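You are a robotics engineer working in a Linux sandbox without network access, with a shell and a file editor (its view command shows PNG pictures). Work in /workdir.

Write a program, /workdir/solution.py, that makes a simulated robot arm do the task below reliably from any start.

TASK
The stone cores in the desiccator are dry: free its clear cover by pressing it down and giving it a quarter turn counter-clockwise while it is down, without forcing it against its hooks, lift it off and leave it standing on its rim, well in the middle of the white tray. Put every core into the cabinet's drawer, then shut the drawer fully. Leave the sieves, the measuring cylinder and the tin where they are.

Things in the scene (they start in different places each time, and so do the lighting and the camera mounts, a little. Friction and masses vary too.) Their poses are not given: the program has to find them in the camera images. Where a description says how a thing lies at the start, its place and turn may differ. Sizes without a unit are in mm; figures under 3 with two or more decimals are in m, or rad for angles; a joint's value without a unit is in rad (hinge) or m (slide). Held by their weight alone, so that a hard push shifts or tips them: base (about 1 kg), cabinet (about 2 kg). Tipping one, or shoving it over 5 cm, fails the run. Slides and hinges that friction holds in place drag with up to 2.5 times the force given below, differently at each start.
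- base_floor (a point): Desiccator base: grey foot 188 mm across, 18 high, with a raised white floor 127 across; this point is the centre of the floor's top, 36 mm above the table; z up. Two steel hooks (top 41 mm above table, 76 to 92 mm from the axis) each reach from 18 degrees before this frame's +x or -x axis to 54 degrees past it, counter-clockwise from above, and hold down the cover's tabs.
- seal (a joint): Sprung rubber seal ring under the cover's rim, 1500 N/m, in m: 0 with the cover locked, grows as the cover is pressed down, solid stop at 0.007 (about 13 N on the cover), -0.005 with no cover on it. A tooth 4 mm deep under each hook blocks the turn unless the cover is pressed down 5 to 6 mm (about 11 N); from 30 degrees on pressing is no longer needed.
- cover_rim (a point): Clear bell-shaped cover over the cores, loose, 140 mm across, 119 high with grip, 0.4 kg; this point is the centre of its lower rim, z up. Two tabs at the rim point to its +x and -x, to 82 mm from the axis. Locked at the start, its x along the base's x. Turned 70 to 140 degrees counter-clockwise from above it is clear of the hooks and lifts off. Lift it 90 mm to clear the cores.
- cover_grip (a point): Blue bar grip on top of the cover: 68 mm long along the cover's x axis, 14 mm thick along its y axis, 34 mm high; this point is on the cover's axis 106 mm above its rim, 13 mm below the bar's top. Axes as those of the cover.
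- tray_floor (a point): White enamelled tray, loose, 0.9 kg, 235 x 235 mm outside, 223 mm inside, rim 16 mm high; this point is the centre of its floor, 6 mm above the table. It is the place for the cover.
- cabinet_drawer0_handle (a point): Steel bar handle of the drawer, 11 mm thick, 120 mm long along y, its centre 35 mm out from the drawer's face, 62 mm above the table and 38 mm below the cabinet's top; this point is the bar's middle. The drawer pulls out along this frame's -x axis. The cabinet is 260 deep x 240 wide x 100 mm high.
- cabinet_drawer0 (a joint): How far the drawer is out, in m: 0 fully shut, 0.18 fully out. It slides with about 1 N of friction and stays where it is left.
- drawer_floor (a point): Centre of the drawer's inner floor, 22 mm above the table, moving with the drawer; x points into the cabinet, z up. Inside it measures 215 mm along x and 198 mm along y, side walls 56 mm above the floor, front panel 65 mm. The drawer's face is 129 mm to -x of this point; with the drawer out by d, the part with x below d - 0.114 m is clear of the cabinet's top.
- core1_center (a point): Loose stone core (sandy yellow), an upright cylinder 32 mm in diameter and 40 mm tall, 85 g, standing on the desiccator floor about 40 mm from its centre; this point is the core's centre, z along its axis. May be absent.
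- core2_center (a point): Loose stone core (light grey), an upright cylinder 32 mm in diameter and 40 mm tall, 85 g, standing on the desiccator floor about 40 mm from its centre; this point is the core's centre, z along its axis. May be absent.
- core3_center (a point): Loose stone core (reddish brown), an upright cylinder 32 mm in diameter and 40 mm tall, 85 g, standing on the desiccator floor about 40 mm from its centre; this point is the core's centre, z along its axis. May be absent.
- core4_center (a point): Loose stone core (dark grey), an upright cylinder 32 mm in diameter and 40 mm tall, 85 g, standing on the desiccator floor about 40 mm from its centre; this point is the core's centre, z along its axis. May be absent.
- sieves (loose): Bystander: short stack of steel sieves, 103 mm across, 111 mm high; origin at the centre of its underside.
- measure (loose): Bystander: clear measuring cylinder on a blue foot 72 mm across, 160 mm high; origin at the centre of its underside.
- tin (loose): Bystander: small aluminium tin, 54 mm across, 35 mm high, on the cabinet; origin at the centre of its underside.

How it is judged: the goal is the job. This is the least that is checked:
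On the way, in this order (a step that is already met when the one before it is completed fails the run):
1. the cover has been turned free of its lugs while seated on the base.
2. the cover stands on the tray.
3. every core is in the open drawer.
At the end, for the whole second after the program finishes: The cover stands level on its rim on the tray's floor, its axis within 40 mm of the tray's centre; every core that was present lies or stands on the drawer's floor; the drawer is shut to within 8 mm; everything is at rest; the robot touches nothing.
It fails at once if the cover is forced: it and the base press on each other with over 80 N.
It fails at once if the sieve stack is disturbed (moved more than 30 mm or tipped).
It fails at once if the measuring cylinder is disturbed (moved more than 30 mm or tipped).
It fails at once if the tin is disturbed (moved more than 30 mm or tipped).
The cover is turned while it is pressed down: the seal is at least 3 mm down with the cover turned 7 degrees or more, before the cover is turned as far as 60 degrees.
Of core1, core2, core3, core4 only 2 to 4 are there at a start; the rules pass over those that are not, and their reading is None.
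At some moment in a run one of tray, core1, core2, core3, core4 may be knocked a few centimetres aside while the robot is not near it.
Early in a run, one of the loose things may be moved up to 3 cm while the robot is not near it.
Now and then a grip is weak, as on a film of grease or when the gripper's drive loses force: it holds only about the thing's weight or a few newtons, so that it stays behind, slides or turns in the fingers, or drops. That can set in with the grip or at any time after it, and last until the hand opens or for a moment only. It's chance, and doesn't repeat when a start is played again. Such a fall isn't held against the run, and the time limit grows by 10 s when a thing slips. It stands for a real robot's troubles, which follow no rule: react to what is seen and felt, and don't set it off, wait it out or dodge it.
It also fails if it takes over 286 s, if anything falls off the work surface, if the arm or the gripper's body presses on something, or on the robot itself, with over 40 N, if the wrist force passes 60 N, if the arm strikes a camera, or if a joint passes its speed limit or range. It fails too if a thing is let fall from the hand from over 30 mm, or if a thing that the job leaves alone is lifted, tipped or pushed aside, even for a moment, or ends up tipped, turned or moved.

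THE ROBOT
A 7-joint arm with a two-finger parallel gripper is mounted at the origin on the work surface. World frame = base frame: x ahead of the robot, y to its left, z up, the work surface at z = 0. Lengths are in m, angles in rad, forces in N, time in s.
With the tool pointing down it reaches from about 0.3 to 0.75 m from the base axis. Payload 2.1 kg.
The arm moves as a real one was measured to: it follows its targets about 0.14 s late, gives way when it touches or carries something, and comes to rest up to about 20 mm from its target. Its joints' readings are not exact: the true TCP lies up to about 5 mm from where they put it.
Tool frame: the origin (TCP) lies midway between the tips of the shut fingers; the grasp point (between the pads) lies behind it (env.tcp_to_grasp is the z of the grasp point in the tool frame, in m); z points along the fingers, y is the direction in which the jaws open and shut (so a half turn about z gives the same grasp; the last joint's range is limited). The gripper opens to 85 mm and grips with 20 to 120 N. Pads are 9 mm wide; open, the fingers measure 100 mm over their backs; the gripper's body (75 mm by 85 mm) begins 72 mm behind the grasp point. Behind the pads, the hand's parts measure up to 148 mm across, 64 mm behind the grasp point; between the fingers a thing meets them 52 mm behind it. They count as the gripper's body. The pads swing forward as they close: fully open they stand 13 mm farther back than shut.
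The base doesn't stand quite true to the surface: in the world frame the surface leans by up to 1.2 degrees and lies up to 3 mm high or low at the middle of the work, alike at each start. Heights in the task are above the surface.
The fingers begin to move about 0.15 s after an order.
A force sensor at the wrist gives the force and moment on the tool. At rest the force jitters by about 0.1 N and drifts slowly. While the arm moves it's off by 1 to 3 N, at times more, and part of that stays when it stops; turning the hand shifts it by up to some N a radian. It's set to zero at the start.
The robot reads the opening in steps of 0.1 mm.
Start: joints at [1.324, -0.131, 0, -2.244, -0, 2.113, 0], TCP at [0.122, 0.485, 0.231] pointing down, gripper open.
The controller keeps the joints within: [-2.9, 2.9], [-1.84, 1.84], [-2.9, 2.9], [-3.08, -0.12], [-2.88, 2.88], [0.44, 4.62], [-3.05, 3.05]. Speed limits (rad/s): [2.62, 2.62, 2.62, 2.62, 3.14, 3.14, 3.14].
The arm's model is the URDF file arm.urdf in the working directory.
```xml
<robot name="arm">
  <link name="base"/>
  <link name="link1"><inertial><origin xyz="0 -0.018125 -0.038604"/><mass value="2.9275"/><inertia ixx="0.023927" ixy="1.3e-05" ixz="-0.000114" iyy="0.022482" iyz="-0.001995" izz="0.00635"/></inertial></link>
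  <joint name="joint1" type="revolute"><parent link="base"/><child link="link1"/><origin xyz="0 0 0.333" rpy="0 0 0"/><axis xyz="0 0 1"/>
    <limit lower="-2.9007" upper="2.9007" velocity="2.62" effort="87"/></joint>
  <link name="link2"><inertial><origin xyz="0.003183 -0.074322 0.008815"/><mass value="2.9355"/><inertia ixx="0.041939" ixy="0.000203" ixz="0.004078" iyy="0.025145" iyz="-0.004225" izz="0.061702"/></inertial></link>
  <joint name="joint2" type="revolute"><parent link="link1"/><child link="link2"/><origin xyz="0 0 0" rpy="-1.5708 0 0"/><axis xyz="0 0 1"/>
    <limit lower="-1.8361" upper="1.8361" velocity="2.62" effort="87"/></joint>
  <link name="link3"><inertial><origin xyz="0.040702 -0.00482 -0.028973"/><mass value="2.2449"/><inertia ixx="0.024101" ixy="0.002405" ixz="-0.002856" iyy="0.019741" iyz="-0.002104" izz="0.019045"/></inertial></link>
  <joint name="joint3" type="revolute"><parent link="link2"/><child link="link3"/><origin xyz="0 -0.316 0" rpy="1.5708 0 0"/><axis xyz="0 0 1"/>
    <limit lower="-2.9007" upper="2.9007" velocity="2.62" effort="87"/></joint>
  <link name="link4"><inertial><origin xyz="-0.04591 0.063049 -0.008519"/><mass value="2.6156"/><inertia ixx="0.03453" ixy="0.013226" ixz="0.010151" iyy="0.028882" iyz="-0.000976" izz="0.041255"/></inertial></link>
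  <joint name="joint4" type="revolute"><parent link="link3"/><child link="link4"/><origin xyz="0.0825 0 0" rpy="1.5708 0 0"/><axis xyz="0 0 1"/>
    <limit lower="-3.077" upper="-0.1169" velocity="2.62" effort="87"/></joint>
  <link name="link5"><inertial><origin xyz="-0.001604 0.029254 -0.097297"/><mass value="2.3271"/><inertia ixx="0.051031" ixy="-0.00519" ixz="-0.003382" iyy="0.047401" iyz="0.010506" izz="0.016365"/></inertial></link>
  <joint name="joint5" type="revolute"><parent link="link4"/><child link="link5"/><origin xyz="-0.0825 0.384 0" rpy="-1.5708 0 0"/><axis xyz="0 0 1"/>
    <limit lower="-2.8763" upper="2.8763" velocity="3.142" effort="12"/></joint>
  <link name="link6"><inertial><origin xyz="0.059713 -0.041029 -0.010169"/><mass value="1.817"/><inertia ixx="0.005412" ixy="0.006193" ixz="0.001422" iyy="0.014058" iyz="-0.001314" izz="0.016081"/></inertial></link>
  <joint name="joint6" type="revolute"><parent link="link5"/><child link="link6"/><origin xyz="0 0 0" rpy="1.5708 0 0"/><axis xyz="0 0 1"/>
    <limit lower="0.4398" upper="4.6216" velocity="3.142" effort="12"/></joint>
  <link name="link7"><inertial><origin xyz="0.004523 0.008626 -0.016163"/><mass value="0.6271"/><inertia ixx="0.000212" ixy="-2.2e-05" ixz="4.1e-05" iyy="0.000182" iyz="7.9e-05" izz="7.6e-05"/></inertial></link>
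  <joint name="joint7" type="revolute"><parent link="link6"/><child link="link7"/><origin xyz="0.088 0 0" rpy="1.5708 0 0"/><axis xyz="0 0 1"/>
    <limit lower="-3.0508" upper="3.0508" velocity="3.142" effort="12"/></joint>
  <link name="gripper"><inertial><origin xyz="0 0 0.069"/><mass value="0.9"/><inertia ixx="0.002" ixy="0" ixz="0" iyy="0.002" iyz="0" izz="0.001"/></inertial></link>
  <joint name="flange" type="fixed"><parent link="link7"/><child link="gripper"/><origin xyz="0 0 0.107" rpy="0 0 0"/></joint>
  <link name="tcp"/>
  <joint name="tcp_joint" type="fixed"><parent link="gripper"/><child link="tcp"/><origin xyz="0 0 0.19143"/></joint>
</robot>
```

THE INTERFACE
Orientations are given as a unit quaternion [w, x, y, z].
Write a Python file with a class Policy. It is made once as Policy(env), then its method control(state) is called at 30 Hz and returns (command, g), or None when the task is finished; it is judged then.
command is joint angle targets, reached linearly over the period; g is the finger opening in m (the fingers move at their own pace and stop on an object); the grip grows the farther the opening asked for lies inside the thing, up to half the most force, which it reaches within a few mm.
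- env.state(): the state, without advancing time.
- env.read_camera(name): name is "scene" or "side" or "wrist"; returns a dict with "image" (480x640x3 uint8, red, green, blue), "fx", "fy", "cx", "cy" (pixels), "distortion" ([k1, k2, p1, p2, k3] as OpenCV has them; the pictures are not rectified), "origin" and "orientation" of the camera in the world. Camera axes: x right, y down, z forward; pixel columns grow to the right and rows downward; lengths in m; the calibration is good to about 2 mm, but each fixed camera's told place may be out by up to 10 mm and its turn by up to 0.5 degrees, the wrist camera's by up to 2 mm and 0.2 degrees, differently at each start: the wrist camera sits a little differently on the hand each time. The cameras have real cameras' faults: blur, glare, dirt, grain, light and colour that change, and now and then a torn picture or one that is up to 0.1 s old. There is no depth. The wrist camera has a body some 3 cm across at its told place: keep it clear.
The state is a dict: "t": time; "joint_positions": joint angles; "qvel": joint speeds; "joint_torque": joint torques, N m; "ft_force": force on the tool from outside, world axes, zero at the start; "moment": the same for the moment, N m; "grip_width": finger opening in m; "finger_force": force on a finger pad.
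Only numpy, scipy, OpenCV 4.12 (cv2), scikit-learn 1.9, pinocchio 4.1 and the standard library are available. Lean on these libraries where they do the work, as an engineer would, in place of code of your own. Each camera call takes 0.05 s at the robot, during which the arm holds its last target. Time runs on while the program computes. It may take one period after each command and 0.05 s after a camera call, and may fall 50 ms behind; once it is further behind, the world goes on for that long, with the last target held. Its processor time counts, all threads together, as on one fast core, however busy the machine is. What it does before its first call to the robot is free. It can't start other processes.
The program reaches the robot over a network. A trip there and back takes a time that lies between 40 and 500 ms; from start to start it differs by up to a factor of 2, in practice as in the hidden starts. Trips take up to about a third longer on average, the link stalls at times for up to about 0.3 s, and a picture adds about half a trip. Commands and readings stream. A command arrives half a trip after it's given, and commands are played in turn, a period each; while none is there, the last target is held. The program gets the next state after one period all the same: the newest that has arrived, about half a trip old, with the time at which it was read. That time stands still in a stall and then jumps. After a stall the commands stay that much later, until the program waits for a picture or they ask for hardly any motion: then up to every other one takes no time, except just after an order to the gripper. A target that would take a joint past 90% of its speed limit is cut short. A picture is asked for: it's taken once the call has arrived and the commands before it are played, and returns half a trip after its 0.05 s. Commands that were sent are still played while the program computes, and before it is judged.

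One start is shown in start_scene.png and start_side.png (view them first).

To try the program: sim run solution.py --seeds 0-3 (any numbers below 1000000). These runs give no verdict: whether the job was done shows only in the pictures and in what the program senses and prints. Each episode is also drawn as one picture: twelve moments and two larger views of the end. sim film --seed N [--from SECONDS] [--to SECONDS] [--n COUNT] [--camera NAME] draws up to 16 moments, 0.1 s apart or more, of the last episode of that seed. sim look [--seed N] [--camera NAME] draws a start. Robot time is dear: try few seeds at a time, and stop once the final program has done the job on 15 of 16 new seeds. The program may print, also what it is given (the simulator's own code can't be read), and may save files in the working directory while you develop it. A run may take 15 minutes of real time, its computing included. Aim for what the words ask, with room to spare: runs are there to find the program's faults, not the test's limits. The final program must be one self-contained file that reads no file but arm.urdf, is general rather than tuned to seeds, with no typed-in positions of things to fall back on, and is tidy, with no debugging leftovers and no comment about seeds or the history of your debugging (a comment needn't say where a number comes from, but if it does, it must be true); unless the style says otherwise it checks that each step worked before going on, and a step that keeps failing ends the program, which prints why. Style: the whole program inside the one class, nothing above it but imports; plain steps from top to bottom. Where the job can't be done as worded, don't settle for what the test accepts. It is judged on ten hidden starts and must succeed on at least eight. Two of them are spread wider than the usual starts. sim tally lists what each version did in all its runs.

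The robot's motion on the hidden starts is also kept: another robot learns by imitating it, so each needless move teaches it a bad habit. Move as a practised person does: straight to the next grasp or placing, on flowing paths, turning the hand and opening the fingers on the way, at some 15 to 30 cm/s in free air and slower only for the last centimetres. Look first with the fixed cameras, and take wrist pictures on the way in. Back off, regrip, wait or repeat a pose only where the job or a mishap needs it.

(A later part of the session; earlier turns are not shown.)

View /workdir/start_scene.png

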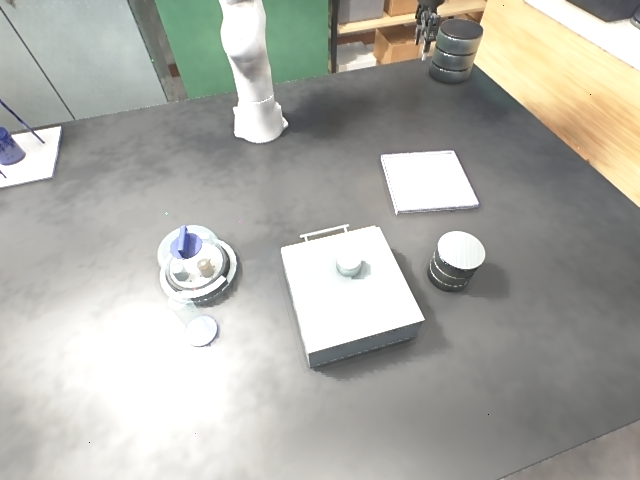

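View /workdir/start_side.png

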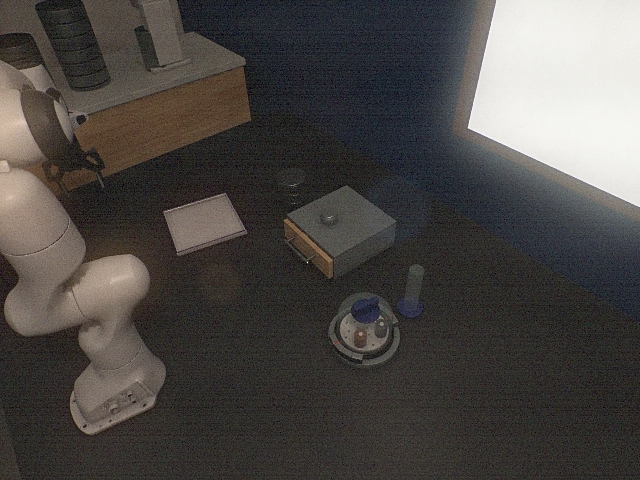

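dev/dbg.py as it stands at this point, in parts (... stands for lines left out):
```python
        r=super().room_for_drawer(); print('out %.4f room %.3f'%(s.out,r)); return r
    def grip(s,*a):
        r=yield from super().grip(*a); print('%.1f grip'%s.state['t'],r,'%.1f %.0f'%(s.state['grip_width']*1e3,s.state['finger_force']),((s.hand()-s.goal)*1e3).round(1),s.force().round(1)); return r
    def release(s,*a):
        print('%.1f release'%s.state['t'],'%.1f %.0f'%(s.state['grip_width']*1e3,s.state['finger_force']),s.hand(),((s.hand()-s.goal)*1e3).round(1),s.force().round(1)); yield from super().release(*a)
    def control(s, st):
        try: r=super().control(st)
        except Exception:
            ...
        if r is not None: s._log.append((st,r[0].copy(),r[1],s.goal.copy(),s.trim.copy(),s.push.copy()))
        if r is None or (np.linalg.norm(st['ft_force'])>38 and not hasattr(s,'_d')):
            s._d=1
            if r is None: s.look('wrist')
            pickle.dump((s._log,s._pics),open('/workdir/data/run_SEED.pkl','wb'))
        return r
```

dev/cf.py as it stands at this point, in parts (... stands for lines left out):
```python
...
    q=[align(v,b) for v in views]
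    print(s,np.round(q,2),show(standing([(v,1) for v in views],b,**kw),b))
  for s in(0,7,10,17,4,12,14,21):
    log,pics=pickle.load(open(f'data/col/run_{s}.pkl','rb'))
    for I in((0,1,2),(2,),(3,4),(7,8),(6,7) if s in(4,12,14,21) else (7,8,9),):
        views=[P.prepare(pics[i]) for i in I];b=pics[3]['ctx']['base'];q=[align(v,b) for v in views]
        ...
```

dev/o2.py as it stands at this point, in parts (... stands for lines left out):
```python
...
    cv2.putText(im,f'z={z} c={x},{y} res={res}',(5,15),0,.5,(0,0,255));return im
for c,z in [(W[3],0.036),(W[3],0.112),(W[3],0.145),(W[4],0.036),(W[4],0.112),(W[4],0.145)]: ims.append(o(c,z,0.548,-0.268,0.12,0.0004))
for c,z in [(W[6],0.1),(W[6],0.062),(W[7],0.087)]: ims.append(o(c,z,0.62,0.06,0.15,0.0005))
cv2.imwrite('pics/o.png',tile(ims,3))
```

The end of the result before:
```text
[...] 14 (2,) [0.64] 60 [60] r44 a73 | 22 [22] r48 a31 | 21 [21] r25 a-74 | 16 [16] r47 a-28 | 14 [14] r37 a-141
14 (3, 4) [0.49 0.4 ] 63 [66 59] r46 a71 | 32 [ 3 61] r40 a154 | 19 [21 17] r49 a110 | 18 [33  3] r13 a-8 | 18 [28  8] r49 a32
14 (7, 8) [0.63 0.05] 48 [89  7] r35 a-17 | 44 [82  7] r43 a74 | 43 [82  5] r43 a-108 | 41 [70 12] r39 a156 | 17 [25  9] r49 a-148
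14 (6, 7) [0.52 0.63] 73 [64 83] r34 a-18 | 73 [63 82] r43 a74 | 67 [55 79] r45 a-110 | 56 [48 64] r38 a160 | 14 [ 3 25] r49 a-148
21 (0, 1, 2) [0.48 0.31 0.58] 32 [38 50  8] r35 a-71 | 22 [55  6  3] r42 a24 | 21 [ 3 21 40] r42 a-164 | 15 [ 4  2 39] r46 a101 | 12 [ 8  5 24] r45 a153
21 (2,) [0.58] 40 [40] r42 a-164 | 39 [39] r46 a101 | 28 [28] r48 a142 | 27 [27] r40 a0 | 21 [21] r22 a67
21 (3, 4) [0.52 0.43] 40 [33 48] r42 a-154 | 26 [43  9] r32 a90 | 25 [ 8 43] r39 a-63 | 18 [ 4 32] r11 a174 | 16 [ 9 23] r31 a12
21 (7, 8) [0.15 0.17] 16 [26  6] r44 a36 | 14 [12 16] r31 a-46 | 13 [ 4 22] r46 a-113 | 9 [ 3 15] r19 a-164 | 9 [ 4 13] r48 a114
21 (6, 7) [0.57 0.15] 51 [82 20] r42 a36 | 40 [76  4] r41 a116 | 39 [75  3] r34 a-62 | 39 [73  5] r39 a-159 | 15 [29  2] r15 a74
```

```bash
cd /workdir && cp solution.py dev/sol_before_cores.py && python - <<'E'
s=open('solution.py').read()
def rep(a,b):
    global s
    assert s.count(a)==1,(a,s.count(a)); s=s.replace(a,b)
a=s.index("    def stow_cores(self):"); b=s.index("    # ---------------------------------------------------------------- moves")
s=s[:a]+'''    def stow_cores(self):
        for _ in range(14):
            if len(self.stowed) >= max(self.counts):
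                return
            cores = (yield from self.sight_cores()) if self.dropped is None else []
            cores = cores or (yield from self.hunt_for_cores())
            if cores:
                core, grasp = self.next_grasp(cores)
                if (yield from self.grasp_core(core, grasp)):
                    yield from self.carry_core(core)
                self.lead_in = [(self.at_height(self.goal, self.CARRY), self.STEADY)]
        raise RuntimeError("a core cannot be brought to the drawer")

    def count_cores(self, views=None):
        """Notes from the fixed cameras which cores stand on the desiccator, and how many that makes in all."""
        views = views or [self.look("scene"), self.look("side")]
        for view in views:
            view["eye"] += (self.base - self.base_seen_in(view, [0.01, 0.01]))[:3]
        self.standing = self.standing_cores(views)
        self.counts.append(len(self.stowed) + len(self.standing))
        return views

    def sight_cores(self):
        """The cores on the desiccator, seen with the wrist camera on the way down to the next one."""
        hover = self.shifted(self.next_grasp(self.standing)[1], z=0.1) if self.standing else self.lookout(self.base)
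        yield from self.move(*self.route(hover), opening=0.052)
        view = self.look("wrist")
        self.base = self.base_seen_in(view, [0.01, 0.01, 0.002])
        cores = self.standing_cores([view])
        self.counts.append(len(self.stowed) + len(cores))
        if cores and len(self.stowed) + max(len(cores), len(self.standing)) >= max(self.counts):
            return cores
        return [core for core in self.loose_cores(view) if not self.in_drawer(core)]

    def hunt_for_cores(self):
        """Looks from higher up for a core that has been dropped or knocked away."""
        front = self.shifted(self.shut, x=-self.out)
        places = [self.base, (self.base + front) / 2, self.shifted(self.base, x=0.07), front]
        dropped, self.dropped = self.dropped, None
        for place in places if dropped is None else [dropped] + places:
            yield from self.move(*self.route(self.lookout(place)), opening=0.052)
            cores = self.loose_cores(self.look("wrist"), drawer_too=dropped is not None)
            fallen_in = [core for core in cores if self.in_drawer(core)]
            if fallen_in:
                print("The core fell into the drawer.")
                self.stowed.append(fallen_in[0])
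                return []
            if cores:
                return cores
        self.counts.remove(max(self.counts))  # a count that no other look bears out was a misreading
        if len(self.stowed) < max(self.counts):
            raise RuntimeError("a core is missing and cannot be found")
        return []

    def lookout(self, place):
        pose = self.shifted(np.r_[place[:2], 0.24, self.shut[3]], x=0.03)
        pose[:2] *= min(1, 0.74 / np.linalg.norm(pose[:2]))
        return pose

    def in_drawer(self, cores):
        x, y = self.relative(self.shut, cores).T
        return (x > 0.07 - self.out) & (x < 0.06) & (abs(y) < 0.085)

    def next_grasp(self, cores):
        """The farthest core, so that the fingers hide no other, and the grasp that keeps the hand clear of the rest."""
        core = max(cores, key=lambda c: self.relative(self.shut, c)[0])
        others = [c for c in cores + self.standing if np.linalg.norm((c - core)[:2]) > 0.025]
        discs = [(c[0], c[1], 0.024 - 0.007 * abs(c[5]), c[2] + 0.02) for c in others]
        x, y, radius, top = np.array(discs + self.obstacles(self.out) + [(*self.base[:2], 0.094, 0.03)]).T
        hand = [(0, 0.045, 0.08)] + [part for k in (-1, 1) for part in ((0.03 * k, 0.014, 0), (0.05 * k, 0.025, 0.04))]

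        def cost(pose):
            overlap = 0
            for offset, size, height in hand:
                part = self.shifted(pose, y=offset, z=height)
                overlap += (np.maximum(radius + size - np.hypot(part[0] - x, part[1] - y), 0) * (top > part[2])).max()
            return 200 * overlap + abs(pose[3] - self.shut[3])

        turns = self.angles(-90, 90, 10)
        if abs(core[5]) < 0.96:  # a leaning core is held across its axis, a lying one by its ends as well
            period = np.pi if abs(core[5]) > 0.2 else np.pi / 2
            turns = (np.arctan2(core[4], core[3]) - self.shut[3]) % period + period * np.arange(-2, 2)
            turns = turns[abs(turns) < 1.75]
        return core, min((np.r_[core[:2], core[2] - self.TCP_BELOW_CORE, self.shut[3] + turn] for turn in turns), key=cost)

    def grasp_core(self, core, grasp):
        self.opening = 0.052 if abs(core[5]) > 0.96 else 0.06
        self.lead_in = self.route(self.at_height(grasp, self.CARRY))
        blocked = yield from self.descend(grasp, 0.045)
        if (not blocked or self.hand()[2] < grasp[2] + 0.012) and (yield from self.grip(0.025, 0.044)):
            return True
        print("The grip on the core failed; trying again.")
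        self.misses.append(core)
        self.standing = []
        yield from self.release(0.052)
        return False

    def carry_core(self, core):
        def lost():
            return self.state["grip_width"] < 0.02

        self.tracking, self.push[2] = True, 0.8
        floor = self.DRAWER_FLOOR + 0.02 * abs(core[5]) + 0.016 * np.linalg.norm(core[3:5]) - self.TCP_BELOW_CORE
        taken, height = list(self.stowed), self.CARRY
        for _ in range(3):
            slot = self.at_height(self.free_slot(taken), floor)
            self.lead_in = [(self.at_height(self.goal, height), self.STEADY)]
            yield from self.move(*self.route(self.at_height(slot, height)), (self.shifted(slot, z=0.025), self.STEADY),
                                 (self.shifted(slot, z=-0.002), 0.06), blend=0.5,
                                 until=lambda: lost() or self.force()[2] > 6 and self.goal[2] < 0.09 and self.in_drawer(self.goal))
            if lost():
                print("The core slipped out of the fingers.")
                self.push[2] = 0
                self.dropped = self.hand() if np.linalg.norm((self.hand()[:2] - core[:2])) > 0.03 else None
                return
            if self.hand()[2] < floor + 0.016:
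                break
            print("Something is in the way in the drawer; choosing another place.")
            taken, height = taken + [slot], 0.1
        self.stowed.append(slot)
        yield from self.release(self.state["grip_width"] + 0.015, meanwhile=self.count_cores)

    def free_slot(self, taken):
        """The next of four staggered places in the open part of the drawer, or else the roomiest spot."""
        front = 0.08 - self.out + (self.out - 0.085) / 4
        back = 0.023 - max(self.out - 0.1, 0) / 2
        side = np.sign(self.relative(self.shut, self.base)[1])
        spots = [(back, -0.045), (front, -0.015), (back, 0.015), (front, 0.045)]
        spots += [(x, y) for x in (front, back) for y in np.linspace(-0.045, 0.045, 7)]
        slots = [self.shifted(self.shut, x=x, y=side * y) for x, y in spots]
        return max(slots, key=lambda slot: min([0.03] + [np.hypot(*self.relative(slot, c) * (1, 0.6)) for c in taken]))

    # ---------------------------------------------------------------- finding cores: rows of centre and axis

    def standing_cores(self, views):
        """The cores that at least one of the views shows upright on the desiccator's floor."""
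        poses = self.core_poses(self.base, 0.051, 0.0015, self.base[2] + self.BASE_FLOOR + 0.02, [(0, 1)])
        scores = np.max([self.likeness(view, poses) for view in views], axis=0)
        cores = []
        while len(cores) + len(self.stowed) < 4 and scores.max() > 0.43:
            cores.append(poses[scores.argmax()])
            scores[np.linalg.norm(poses - cores[-1], axis=1) < 0.031] = 0
        return cores

    def loose_cores(self, view, drawer_too=False):
        """The missing cores in the wrist camera's view, in any pose, best first. The fixed cameras have half the say."""
        views = [view] + self.count_cores()

        def rating(poses):
            doubt = sum(0.1 * (np.linalg.norm((poses - miss)[:, :2], axis=1) < 0.015) for miss in self.misses)
            return np.dot([0.5, 0.25, 0.25], [self.likeness(each, poses) for each in views]) - doubt

        flat, any_tilt = [(0, 1), (90, 10)], [(0, 1), (25, 7), (55, 12), (90, 10)]
        table = self.core_poses(self.goal, 0.3, 0.0045, 0.018, flat)
        x, y = self.relative(self.shut, table).T
        free = (np.linalg.norm(table[:, :2] - self.base[:2], axis=1) > 0.1) & ((x < 0.02 - self.out) | (abs(y) > 0.118))
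        for thing, radius in ((self.sieves, 0.065), (self.measure, 0.05), (self.cover, 0.09)):
            free &= np.linalg.norm(table[:, :2] - thing[:2], axis=1) > radius
        poses = np.vstack([table[free], self.core_poses(self.base, 0.092, 0.004, 0.053, any_tilt)])
        if drawer_too:
            drawer = self.core_poses(self.shut, 0.12, 0.004, self.DRAWER_FLOOR + 0.018, flat)
            poses = np.vstack([poses, drawer[self.in_drawer(drawer)]])
        pixels = self.project(view, poses[:, :3])
        poses = poses[((pixels > 15) & (pixels < (625, 300))).all(1)]
        scores = np.concatenate([self.likeness(view, part) for part in np.array_split(poses, len(poses) // 8000 + 1)])

        found = [self.polished(np.array([core]), rating) for core in self.standing]
        for _ in range(10):
            near = np.linalg.norm((poses - poses[scores.argmax()])[:, :2], axis=1) < 0.02
            found.append(self.polished(poses[near][np.argsort(-scores[near])[:40]], rating))
            scores[near] = 0
        cores = []
        for score, core in sorted(found, key=lambda item: -item[0]):
            if score > 0.31 and all(np.linalg.norm(core[:2] - other[:2]) > 0.029 for other in cores + self.stowed):
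                cores.append(core)
        return cores[:max(self.counts) - len(self.stowed)]

    @staticmethod
    def core_poses(centre, reach, step, z, tilts):
        """Poses on a disc around centre. Tilts are pairs of degrees from upright and number of directions."""
        grid = np.mgrid[-reach:reach:step, -reach:reach:step].reshape(2, -1).T
        grid = grid[np.linalg.norm(grid, axis=1) < reach] + centre[:2]
        turns = [(tilt, (180 if tilt == 90 else 360) * k / count) for tilt, count in tilts for k in range(count)]
        axes = Rotation.from_euler("yz", turns, degrees=True).apply([0, 0, 1])
        return np.c_[np.repeat(grid, len(axes), 0), np.full(len(grid) * len(axes), z), np.tile(axes, (len(grid), 1))]

    def polished(self, poses, rating):
        """The best rating and pose that a shrinking random search finds. Only on the desiccator can a core lean."""
        may_lean, lying = np.linalg.norm((poses[0, :2] - self.base[:2])) < 0.095, poses[0, 5] < 0.5
        spread = np.array([0.002, 0.002, 0.002 * may_lean, *[0.15 * (may_lean or lying)] * 2, 0.15 * may_lean])
        random = np.random.default_rng(0)
        for scale in (1, 0.7, 0.5, 0.3):
            poses = np.vstack([poses, np.resize(poses, (200, 6)) + scale * spread * random.normal(size=(200, 6))])
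            poses[:, 2] = np.minimum(poses[:, 2], 0.058)
            poses[:, 3:] /= np.linalg.norm(poses[:, 3:], axis=1, keepdims=True)
            scores = rating(poses)
            poses = poses[np.argsort(-scores)[:20]]
        return scores.max(), poses[0]

    def likeness(self, view, poses):
        """From 0 to 1 for each pose: contrast all round a core's outline, even colour inside it, a white dot on its end."""
        ray = view["eye"] - poses[:, :3]
        ray /= np.linalg.norm(ray, axis=1, keepdims=True)
        across, facing = np.cross(poses[:, 3:], ray), (poses[:, 3:] * ray).sum(1, keepdims=True)
        sin, cos = np.float32(np.linalg.norm(across, axis=1, keepdims=True) + 1e-9), np.float32(abs(facing))
        across *= np.sign(facing) / sin
        middle, right, up = (np.complex64(self.project(view, poses[:, :3] + 1e-3 * step) @ [[1], [1j]])
                             for step in (0, across, np.cross(ray, across)))

        def colour(points):  # complex mm from the centre, the nearer end upwards
            pixels = middle + points.real * (right - middle) + points.imag * (up - middle)
            return self.sample(view["smooth"], pixels.view(np.float32).reshape(*pixels.shape, 2))

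        def difference(a, b):
            return np.sqrt(cv2.transform((a - b) ** 2, np.ones((1, 3))))

        def evidence(contrast, unevenness):
            return contrast ** 2 / (contrast ** 2 + (0.2 + 2.5 * unevenness) ** 2)

        half, ring = (np.complex64(np.exp(1j * angles)) for angles in (self.angles(35, 145, 27.5), self.angles(0, 315, 45)))
        end, arc = 20j * sin, 16 * (half.real + 1j * cos * half.imag)
        side = 16 + 1j * (20 * sin + 6 * cos) * np.float32([-0.75, -0.25, 0.25, 0.75])
        normal = cos * half.real + 1j * half.imag
        normal, sideways = normal / abs(normal), np.ones_like(side)
        outline = np.hstack([end + arc, side, -end - arc, -side, end - arc])
        outward = 2.5 * np.hstack([normal, sideways, -normal, -sideways, -normal])

        cap = colour(end + 11 * (ring.real + 1j * cos * ring.imag))
        wall = [colour(k * end - 0.85 * arc[:, ::2]) for k in (-0.75, -0.25, 0.25, 0.7)]
        uneven_cap = difference(cap, cap.mean(1, keepdims=True)).mean(1, keepdims=True)
        uneven_wall = np.hstack([difference(row, sum(wall) / 4) for row in wall]).mean(1, keepdims=True)
        edges = evidence(difference(colour(outline - outward), colour(outline + outward)),
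                         uneven_cap * cos ** 2 + uneven_wall * sin ** 2)
        score = np.maximum(np.exp(np.log(edges + 0.1).mean(1)) - 0.1, 0)
        dot = evidence(np.maximum(colour(end)[..., 0] - cap[..., 0], 0).min(1), uneven_cap[:, 0])
        return 0.75 * score + 0.25 * dot * np.sqrt(score)

'''+s[b:]
rep("TCP_ABOVE_CORE_FOOT, TCP_AT_HANDLE, CARRY = 0.014,","TCP_BELOW_CORE, TCP_AT_HANDLE, CARRY = 0.006,")
rep('''        self.locked = True
        self.stowed = []
''','''        self.locked, self.stowed, self.misses, self.dropped = True, [], [], None
        self.counts = [2, 2]  # there are never fewer than two cores
        self.count_cores(views)
''')
rep('''            base = self.search([view], self.base_shape, hand * [1, 1, 0, 1], 0.012, 0.002)[0]''','''            base = self.search([view], self.base_shape, hand * [1, 1, 0, 0], 0.012, 0.002)[0]''')
rep("yield from self.release(0.034)","yield from self.release(0.034, meanwhile=self.count_cores)")
rep("yield from self.release(0.03)","yield from self.release(0.03, meanwhile=self.count_cores)")
rep("[(self.shifted(self.goal, z=self.CARRY - self.TCP_AT_HANDLE), self.STEADY)]","[(self.at_height(self.goal, self.CARRY), self.STEADY)]")
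rep("self.route(self.shifted(start, z=self.CARRY - self.TCP_AT_HANDLE))","self.route(self.at_height(start, self.CARRY))")
rep("self.shifted(self.hand(), z=self.DISC_WHEN_LOCKED - self.hand()[2])","self.at_height(self.hand(), self.DISC_WHEN_LOCKED)")
rep("self.shifted(self.hand(), z=0.105 - self.hand()[2])","self.at_height(self.hand(), 0.105)")
a=s.index("    def obstacles(self):"); b=s.index("    def facing(")
s=s[:a]+'''    def obstacles(self, out=0.0):
        """Upright discs (x, y, radius, top) that cover what the hand must not hit, with the drawer so far out."""
        discs = [(self.sieves, 0.052, 0.111), (self.measure, 0.025, 0.16), (self.shifted(self.cabinet, x=0.13), 0.1, 0.135)]
        for y in np.linspace(-0.1, 0.1, 9):
            discs += [(self.shifted(self.cabinet, x=x, y=y), 0.02, 0.1) for x in np.arange(0.02, 0.24, 0.025)]
            discs += [(self.shifted(self.cabinet, x=-x, y=y), 0.012, 0.087) for x in np.linspace(0, out + 0.005, 8)]
        discs += [(self.shifted(self.cabinet, x=-0.04 - out, y=y), 0.02, 0.068) for y in np.linspace(-0.05, 0.05, 5)]
        return [(pose[0], pose[1], radius, top) for pose, radius, top in discs]

'''+s[b:]
rep('''        self.tare = self.state["ft_force"]
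        return (yield from self.move((self.shifted(pose, z=final), self.STEADY), (self.shifted(pose, z=final / 3), 0.12),
                                     (pose, self.SLOW), blend=0.4, until=lambda: self.force()[2] > 8))''','''        legs, self.lead_in, self.tare = self.lead_in, [], self.state["ft_force"]
        legs += [(self.shifted(pose, z=final), self.STEADY), (self.shifted(pose, z=final / 3), 0.12), (pose, self.SLOW)]
        return (yield from self.move(*legs, blend=0.4, until=lambda: self.force()[2] > 8))''')
a=s.index("    def release(self, opening):"); b=s.index("    def wait(")
s=s[:a]+'''    def release(self, opening, meanwhile=None):
        """Takes the load off the fingers and opens them. The time they need can be used for a look."""
        self.opening, self.tracking = opening, False
        start, end = self.goal, np.r_[self.hand()[:3], self.goal[3]]
        for share in (0.25, 0.5, 0.75, 1):
            self.goal = start + share * (end - start)
            self.push, self.trim = 0.55 * self.push, 0.55 * self.trim
            yield
        if meanwhile:
            meanwhile()
        for _ in range(60):
            if self.state["grip_width"] > opening - 0.008 and self.state["finger_force"] < 8:
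                self.push, self.tracking = np.zeros(3), True
                return
            yield
        raise RuntimeError("the fingers do not open")

'''+s[b:]
rep('''    @staticmethod
    def relative(''','''    @staticmethod
    def at_height(pose, z):
        return np.r_[pose[:2], z, pose[3]]

    @staticmethod
    def relative(''')
rep('''        self.core_shape = np.r_[self.circle(0.016, 0.04, self.ANY, 24), self.circle(0.0055, 0.04, self.BRIGHT, 12)]
''','')
rep('''        view["axes"] =''','''        view["smooth"] = cv2.GaussianBlur(view["colour"], (0, 0), 0.7)
        view["axes"] =''')
rep('''    def search(self, views''','''    def base_seen_in(self, view, spread):
        """Where a view puts the desiccator, or its known place if it is hidden."""
        base, score = self.search([view], self.base_shape, self.base, 0.02, 0.002)
        return self.fit(view, self.base_shape, base, spread) if score > 0.22 else self.base

    def search(self, views''')
open('solution.py','w').write(s)
d=open('dev/dbg.py').read()
d=d.replace("def release(s,*a):","def release(s,*a,**k):").replace("yield from super().release(*a)","yield from super().release(*a,**k)")
d=d.replace("    def control(s, st):","""    def standing_cores(s,v):
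        r=super().standing_cores(v); print('%.1f standing'%s.state['t'],len(v),[((c[:2]-s.base[:2])*1e3).round().astype(int).tolist()+[[int(100*s.likeness(w,np.array([c,c]))[0]) for w in v]] for c in r]); return r
    def loose_cores(s,v,**k):
        r=super().loose_cores(v,**k); print('%.1f LOOSE'%s.state['t'],[(c.round(3).tolist(),int(100*s.likeness(v,np.array([c,c]))[0])) for c in r]); return r
    def control(s, st):""")
d=d.replace("if r is None: s.look('wrist')","if r is None: s.look('wrist'); print('shut',getattr(s,'shut',0),s.hand(),s.counts)")
open('dev/dbg.py','w').write(d)
E
cat > dev/cg.py <<'E'
from u import *
import sys,time; sys.path.insert(0,'.')
from solution import Policy
import ce
np.set_printoptions(precision=3,suppress=True,linewidth=200)
P=Policy(None);ims=[]
P.core_shape=np.r_[P.circle(0.016, 0.04, P.ANY, 24), P.circle(0.0058, 0.04, P.BRIGHT, 12)]
for s,I in ((0,(9,18)),(7,(9,13,28)),(10,(25,15)),(17,(13,)),(4,(13,15)),(12,(14,16)),(14,(17,)),(21,(15,16))):
    log,pics=pickle.load(open(f'data/col/run_{s}.pkl','rb'))
    for i in I:
        v=P.prepare(pics[i]);c=v['ctx']
        for k in c: setattr(P,k,c[k])
        P.out=float(P.out);P.base[3]=0;P.goal=v['goal'];P.sieves=P.measure=np.zeros(4);P.stowed=[];P.counts=[4];P.misses=[]
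        J=(len(pics)-3,len(pics)-2) if s in(4,12,14,21) else (15,16) if (s,i) in((7,13),(17,13)) else (17,18) if (s,i)==(10,15) else (i-2,i-1)
        P.look=lambda n:P.prepare(dict(pics[J[n=='side']]))
        t=time.time();P.base=P.base_seen_in(v,[.01,.01,.002]);st=P.standing_cores([v]);t1=time.time()
        print('  fit diff',[((P.fit(v,P.core_shape,np.r_[c[:2],c[2]-.02,0],[.01,.01],(4,3,2))[:2]-c[:2])*1e3).round(1) for c in st])
        t2=time.time();P.count_cores();t3=time.time()
        r=P.loose_cores(v,True);t4=time.time()
        g=P.next_grasp(r) if r else None
        print(s,i,len(st),len(P.standing),len(r),'t %.2f %.2f %.2f %.2f'%(t1-t,t3-t2,t4-t3,time.time()-t4),g)
        ims.append(ce.draw(v,[(P.likeness(v,np.array([c,c]))[0],c) for c in r])[:360])
cv2.imwrite('pics/o.png',tile(ims,3))
E
python dev/cg.py
```

View /workdir/pics/o.png

```text
  fit diff [array([-0.5,  0.2]), array([-1.3,  1.6]), array([-0.5,  0.4])]
0 9 3 1 3 t 0.03 0.06 0.66 0.00 (array([ 0.517,  0.419,  0.057, -0.395, -0.078,  0.915]), array([0.517, 0.419, 0.051, 0.194]))
  fit diff [array([-0.5, -2. ])]
0 18 1 1 1 t 0.03 0.06 0.76 0.00 (array([ 0.456,  0.447,  0.058, -0.048,  0.006,  0.999]), array([0.456, 0.447, 0.052, 0.08 ]))
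  fit diff [array([-0.4,  1.3]), array([1.6, 1.7]), array([ 2.3, -0.1]), array([-2. , -0.5])]
7 9 4 4 4 t 0.03 0.07 0.80 0.00 (array([ 0.571, -0.337,  0.056, -0.017,  0.048,  0.999]), array([ 0.571, -0.337,  0.05 ,  0.135]))
  fit diff [array([-0.6,  1.3]), array([-1.5, -0. ])]
7 13 2 2 4 t 0.03 0.07 0.76 0.00 (array([ 0.524, -0.307,  0.058, -0.007, -0.08 ,  0.997]), array([ 0.524, -0.307,  0.052, -0.04 ]))
  fit diff []
7 28 0 0 2 t 0.02 0.05 0.53 0.00 (array([ 0.467, -0.391,  0.046, -0.436,  0.899, -0.034]), array([ 0.467, -0.391,  0.04 , -1.119]))
  fit diff []
10 25 0 0 0 t 0.02 0.05 0.57 0.00 None
  fit diff []
10 15 0 2 2 t 0.02 0.07 0.71 0.00 (array([ 0.718, -0.261,  0.018,  0.756,  0.655,  0.   ]), array([ 0.718, -0.261,  0.012,  0.714]))
  fit diff []
17 13 0 0 2 t 0.04 0.06 0.75 0.00 (array([ 0.564,  0.026,  0.04 ,  0.979, -0.204,  0.   ]), array([ 0.564,  0.026,  0.034, -0.206]))
  fit diff []
4 13 0 0 2 t 0.03 0.06 0.76 0.00 (array([ 0.496,  0.393,  0.051,  0.015, -0.215,  0.976]), array([ 0.496,  0.393,  0.045, -0.009]))
  fit diff []
4 15 0 0 2 t 0.03 0.07 0.90 0.00 (array([ 0.494,  0.394,  0.051,  0.175, -0.309,  0.935]), array([ 0.494,  0.394,  0.045, -1.056]))
  fit diff []
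12 14 0 0 3 t 0.03 0.05 0.67 0.00 (array([ 0.598, -0.407,  0.018, -0.524,  0.851,  0.   ]), array([ 0.598, -0.407,  0.012,  0.552]))
  fit diff []
12 16 0 0 4 t 0.02 0.04 0.86 0.00 (array([ 0.654, -0.201,  0.018,  0.628,  0.778,  0.   ]), array([ 0.654, -0.201,  0.012, -0.679]))
  fit diff []
14 17 0 0 4 t 0.03 0.07 0.73 0.00 (array([ 0.569, -0.394,  0.018,  0.   ,  0.   ,  1.   ]), array([ 0.569, -0.394,  0.012,  0.031]))
  fit diff []
21 15 0 0 4 t 0.03 0.06 0.66 0.00 (array([0.648, 0.103, 0.018, 0.   , 0.   , 1.   ]), array([ 0.648,  0.103,  0.012, -1.294]))
  fit diff []
21 16 0 0 4 t 0.03 0.06 0.76 0.00 (array([0.645, 0.103, 0.018, 0.   , 0.   , 1.   ]), array([ 0.645,  0.103,  0.012, -1.294]))
```

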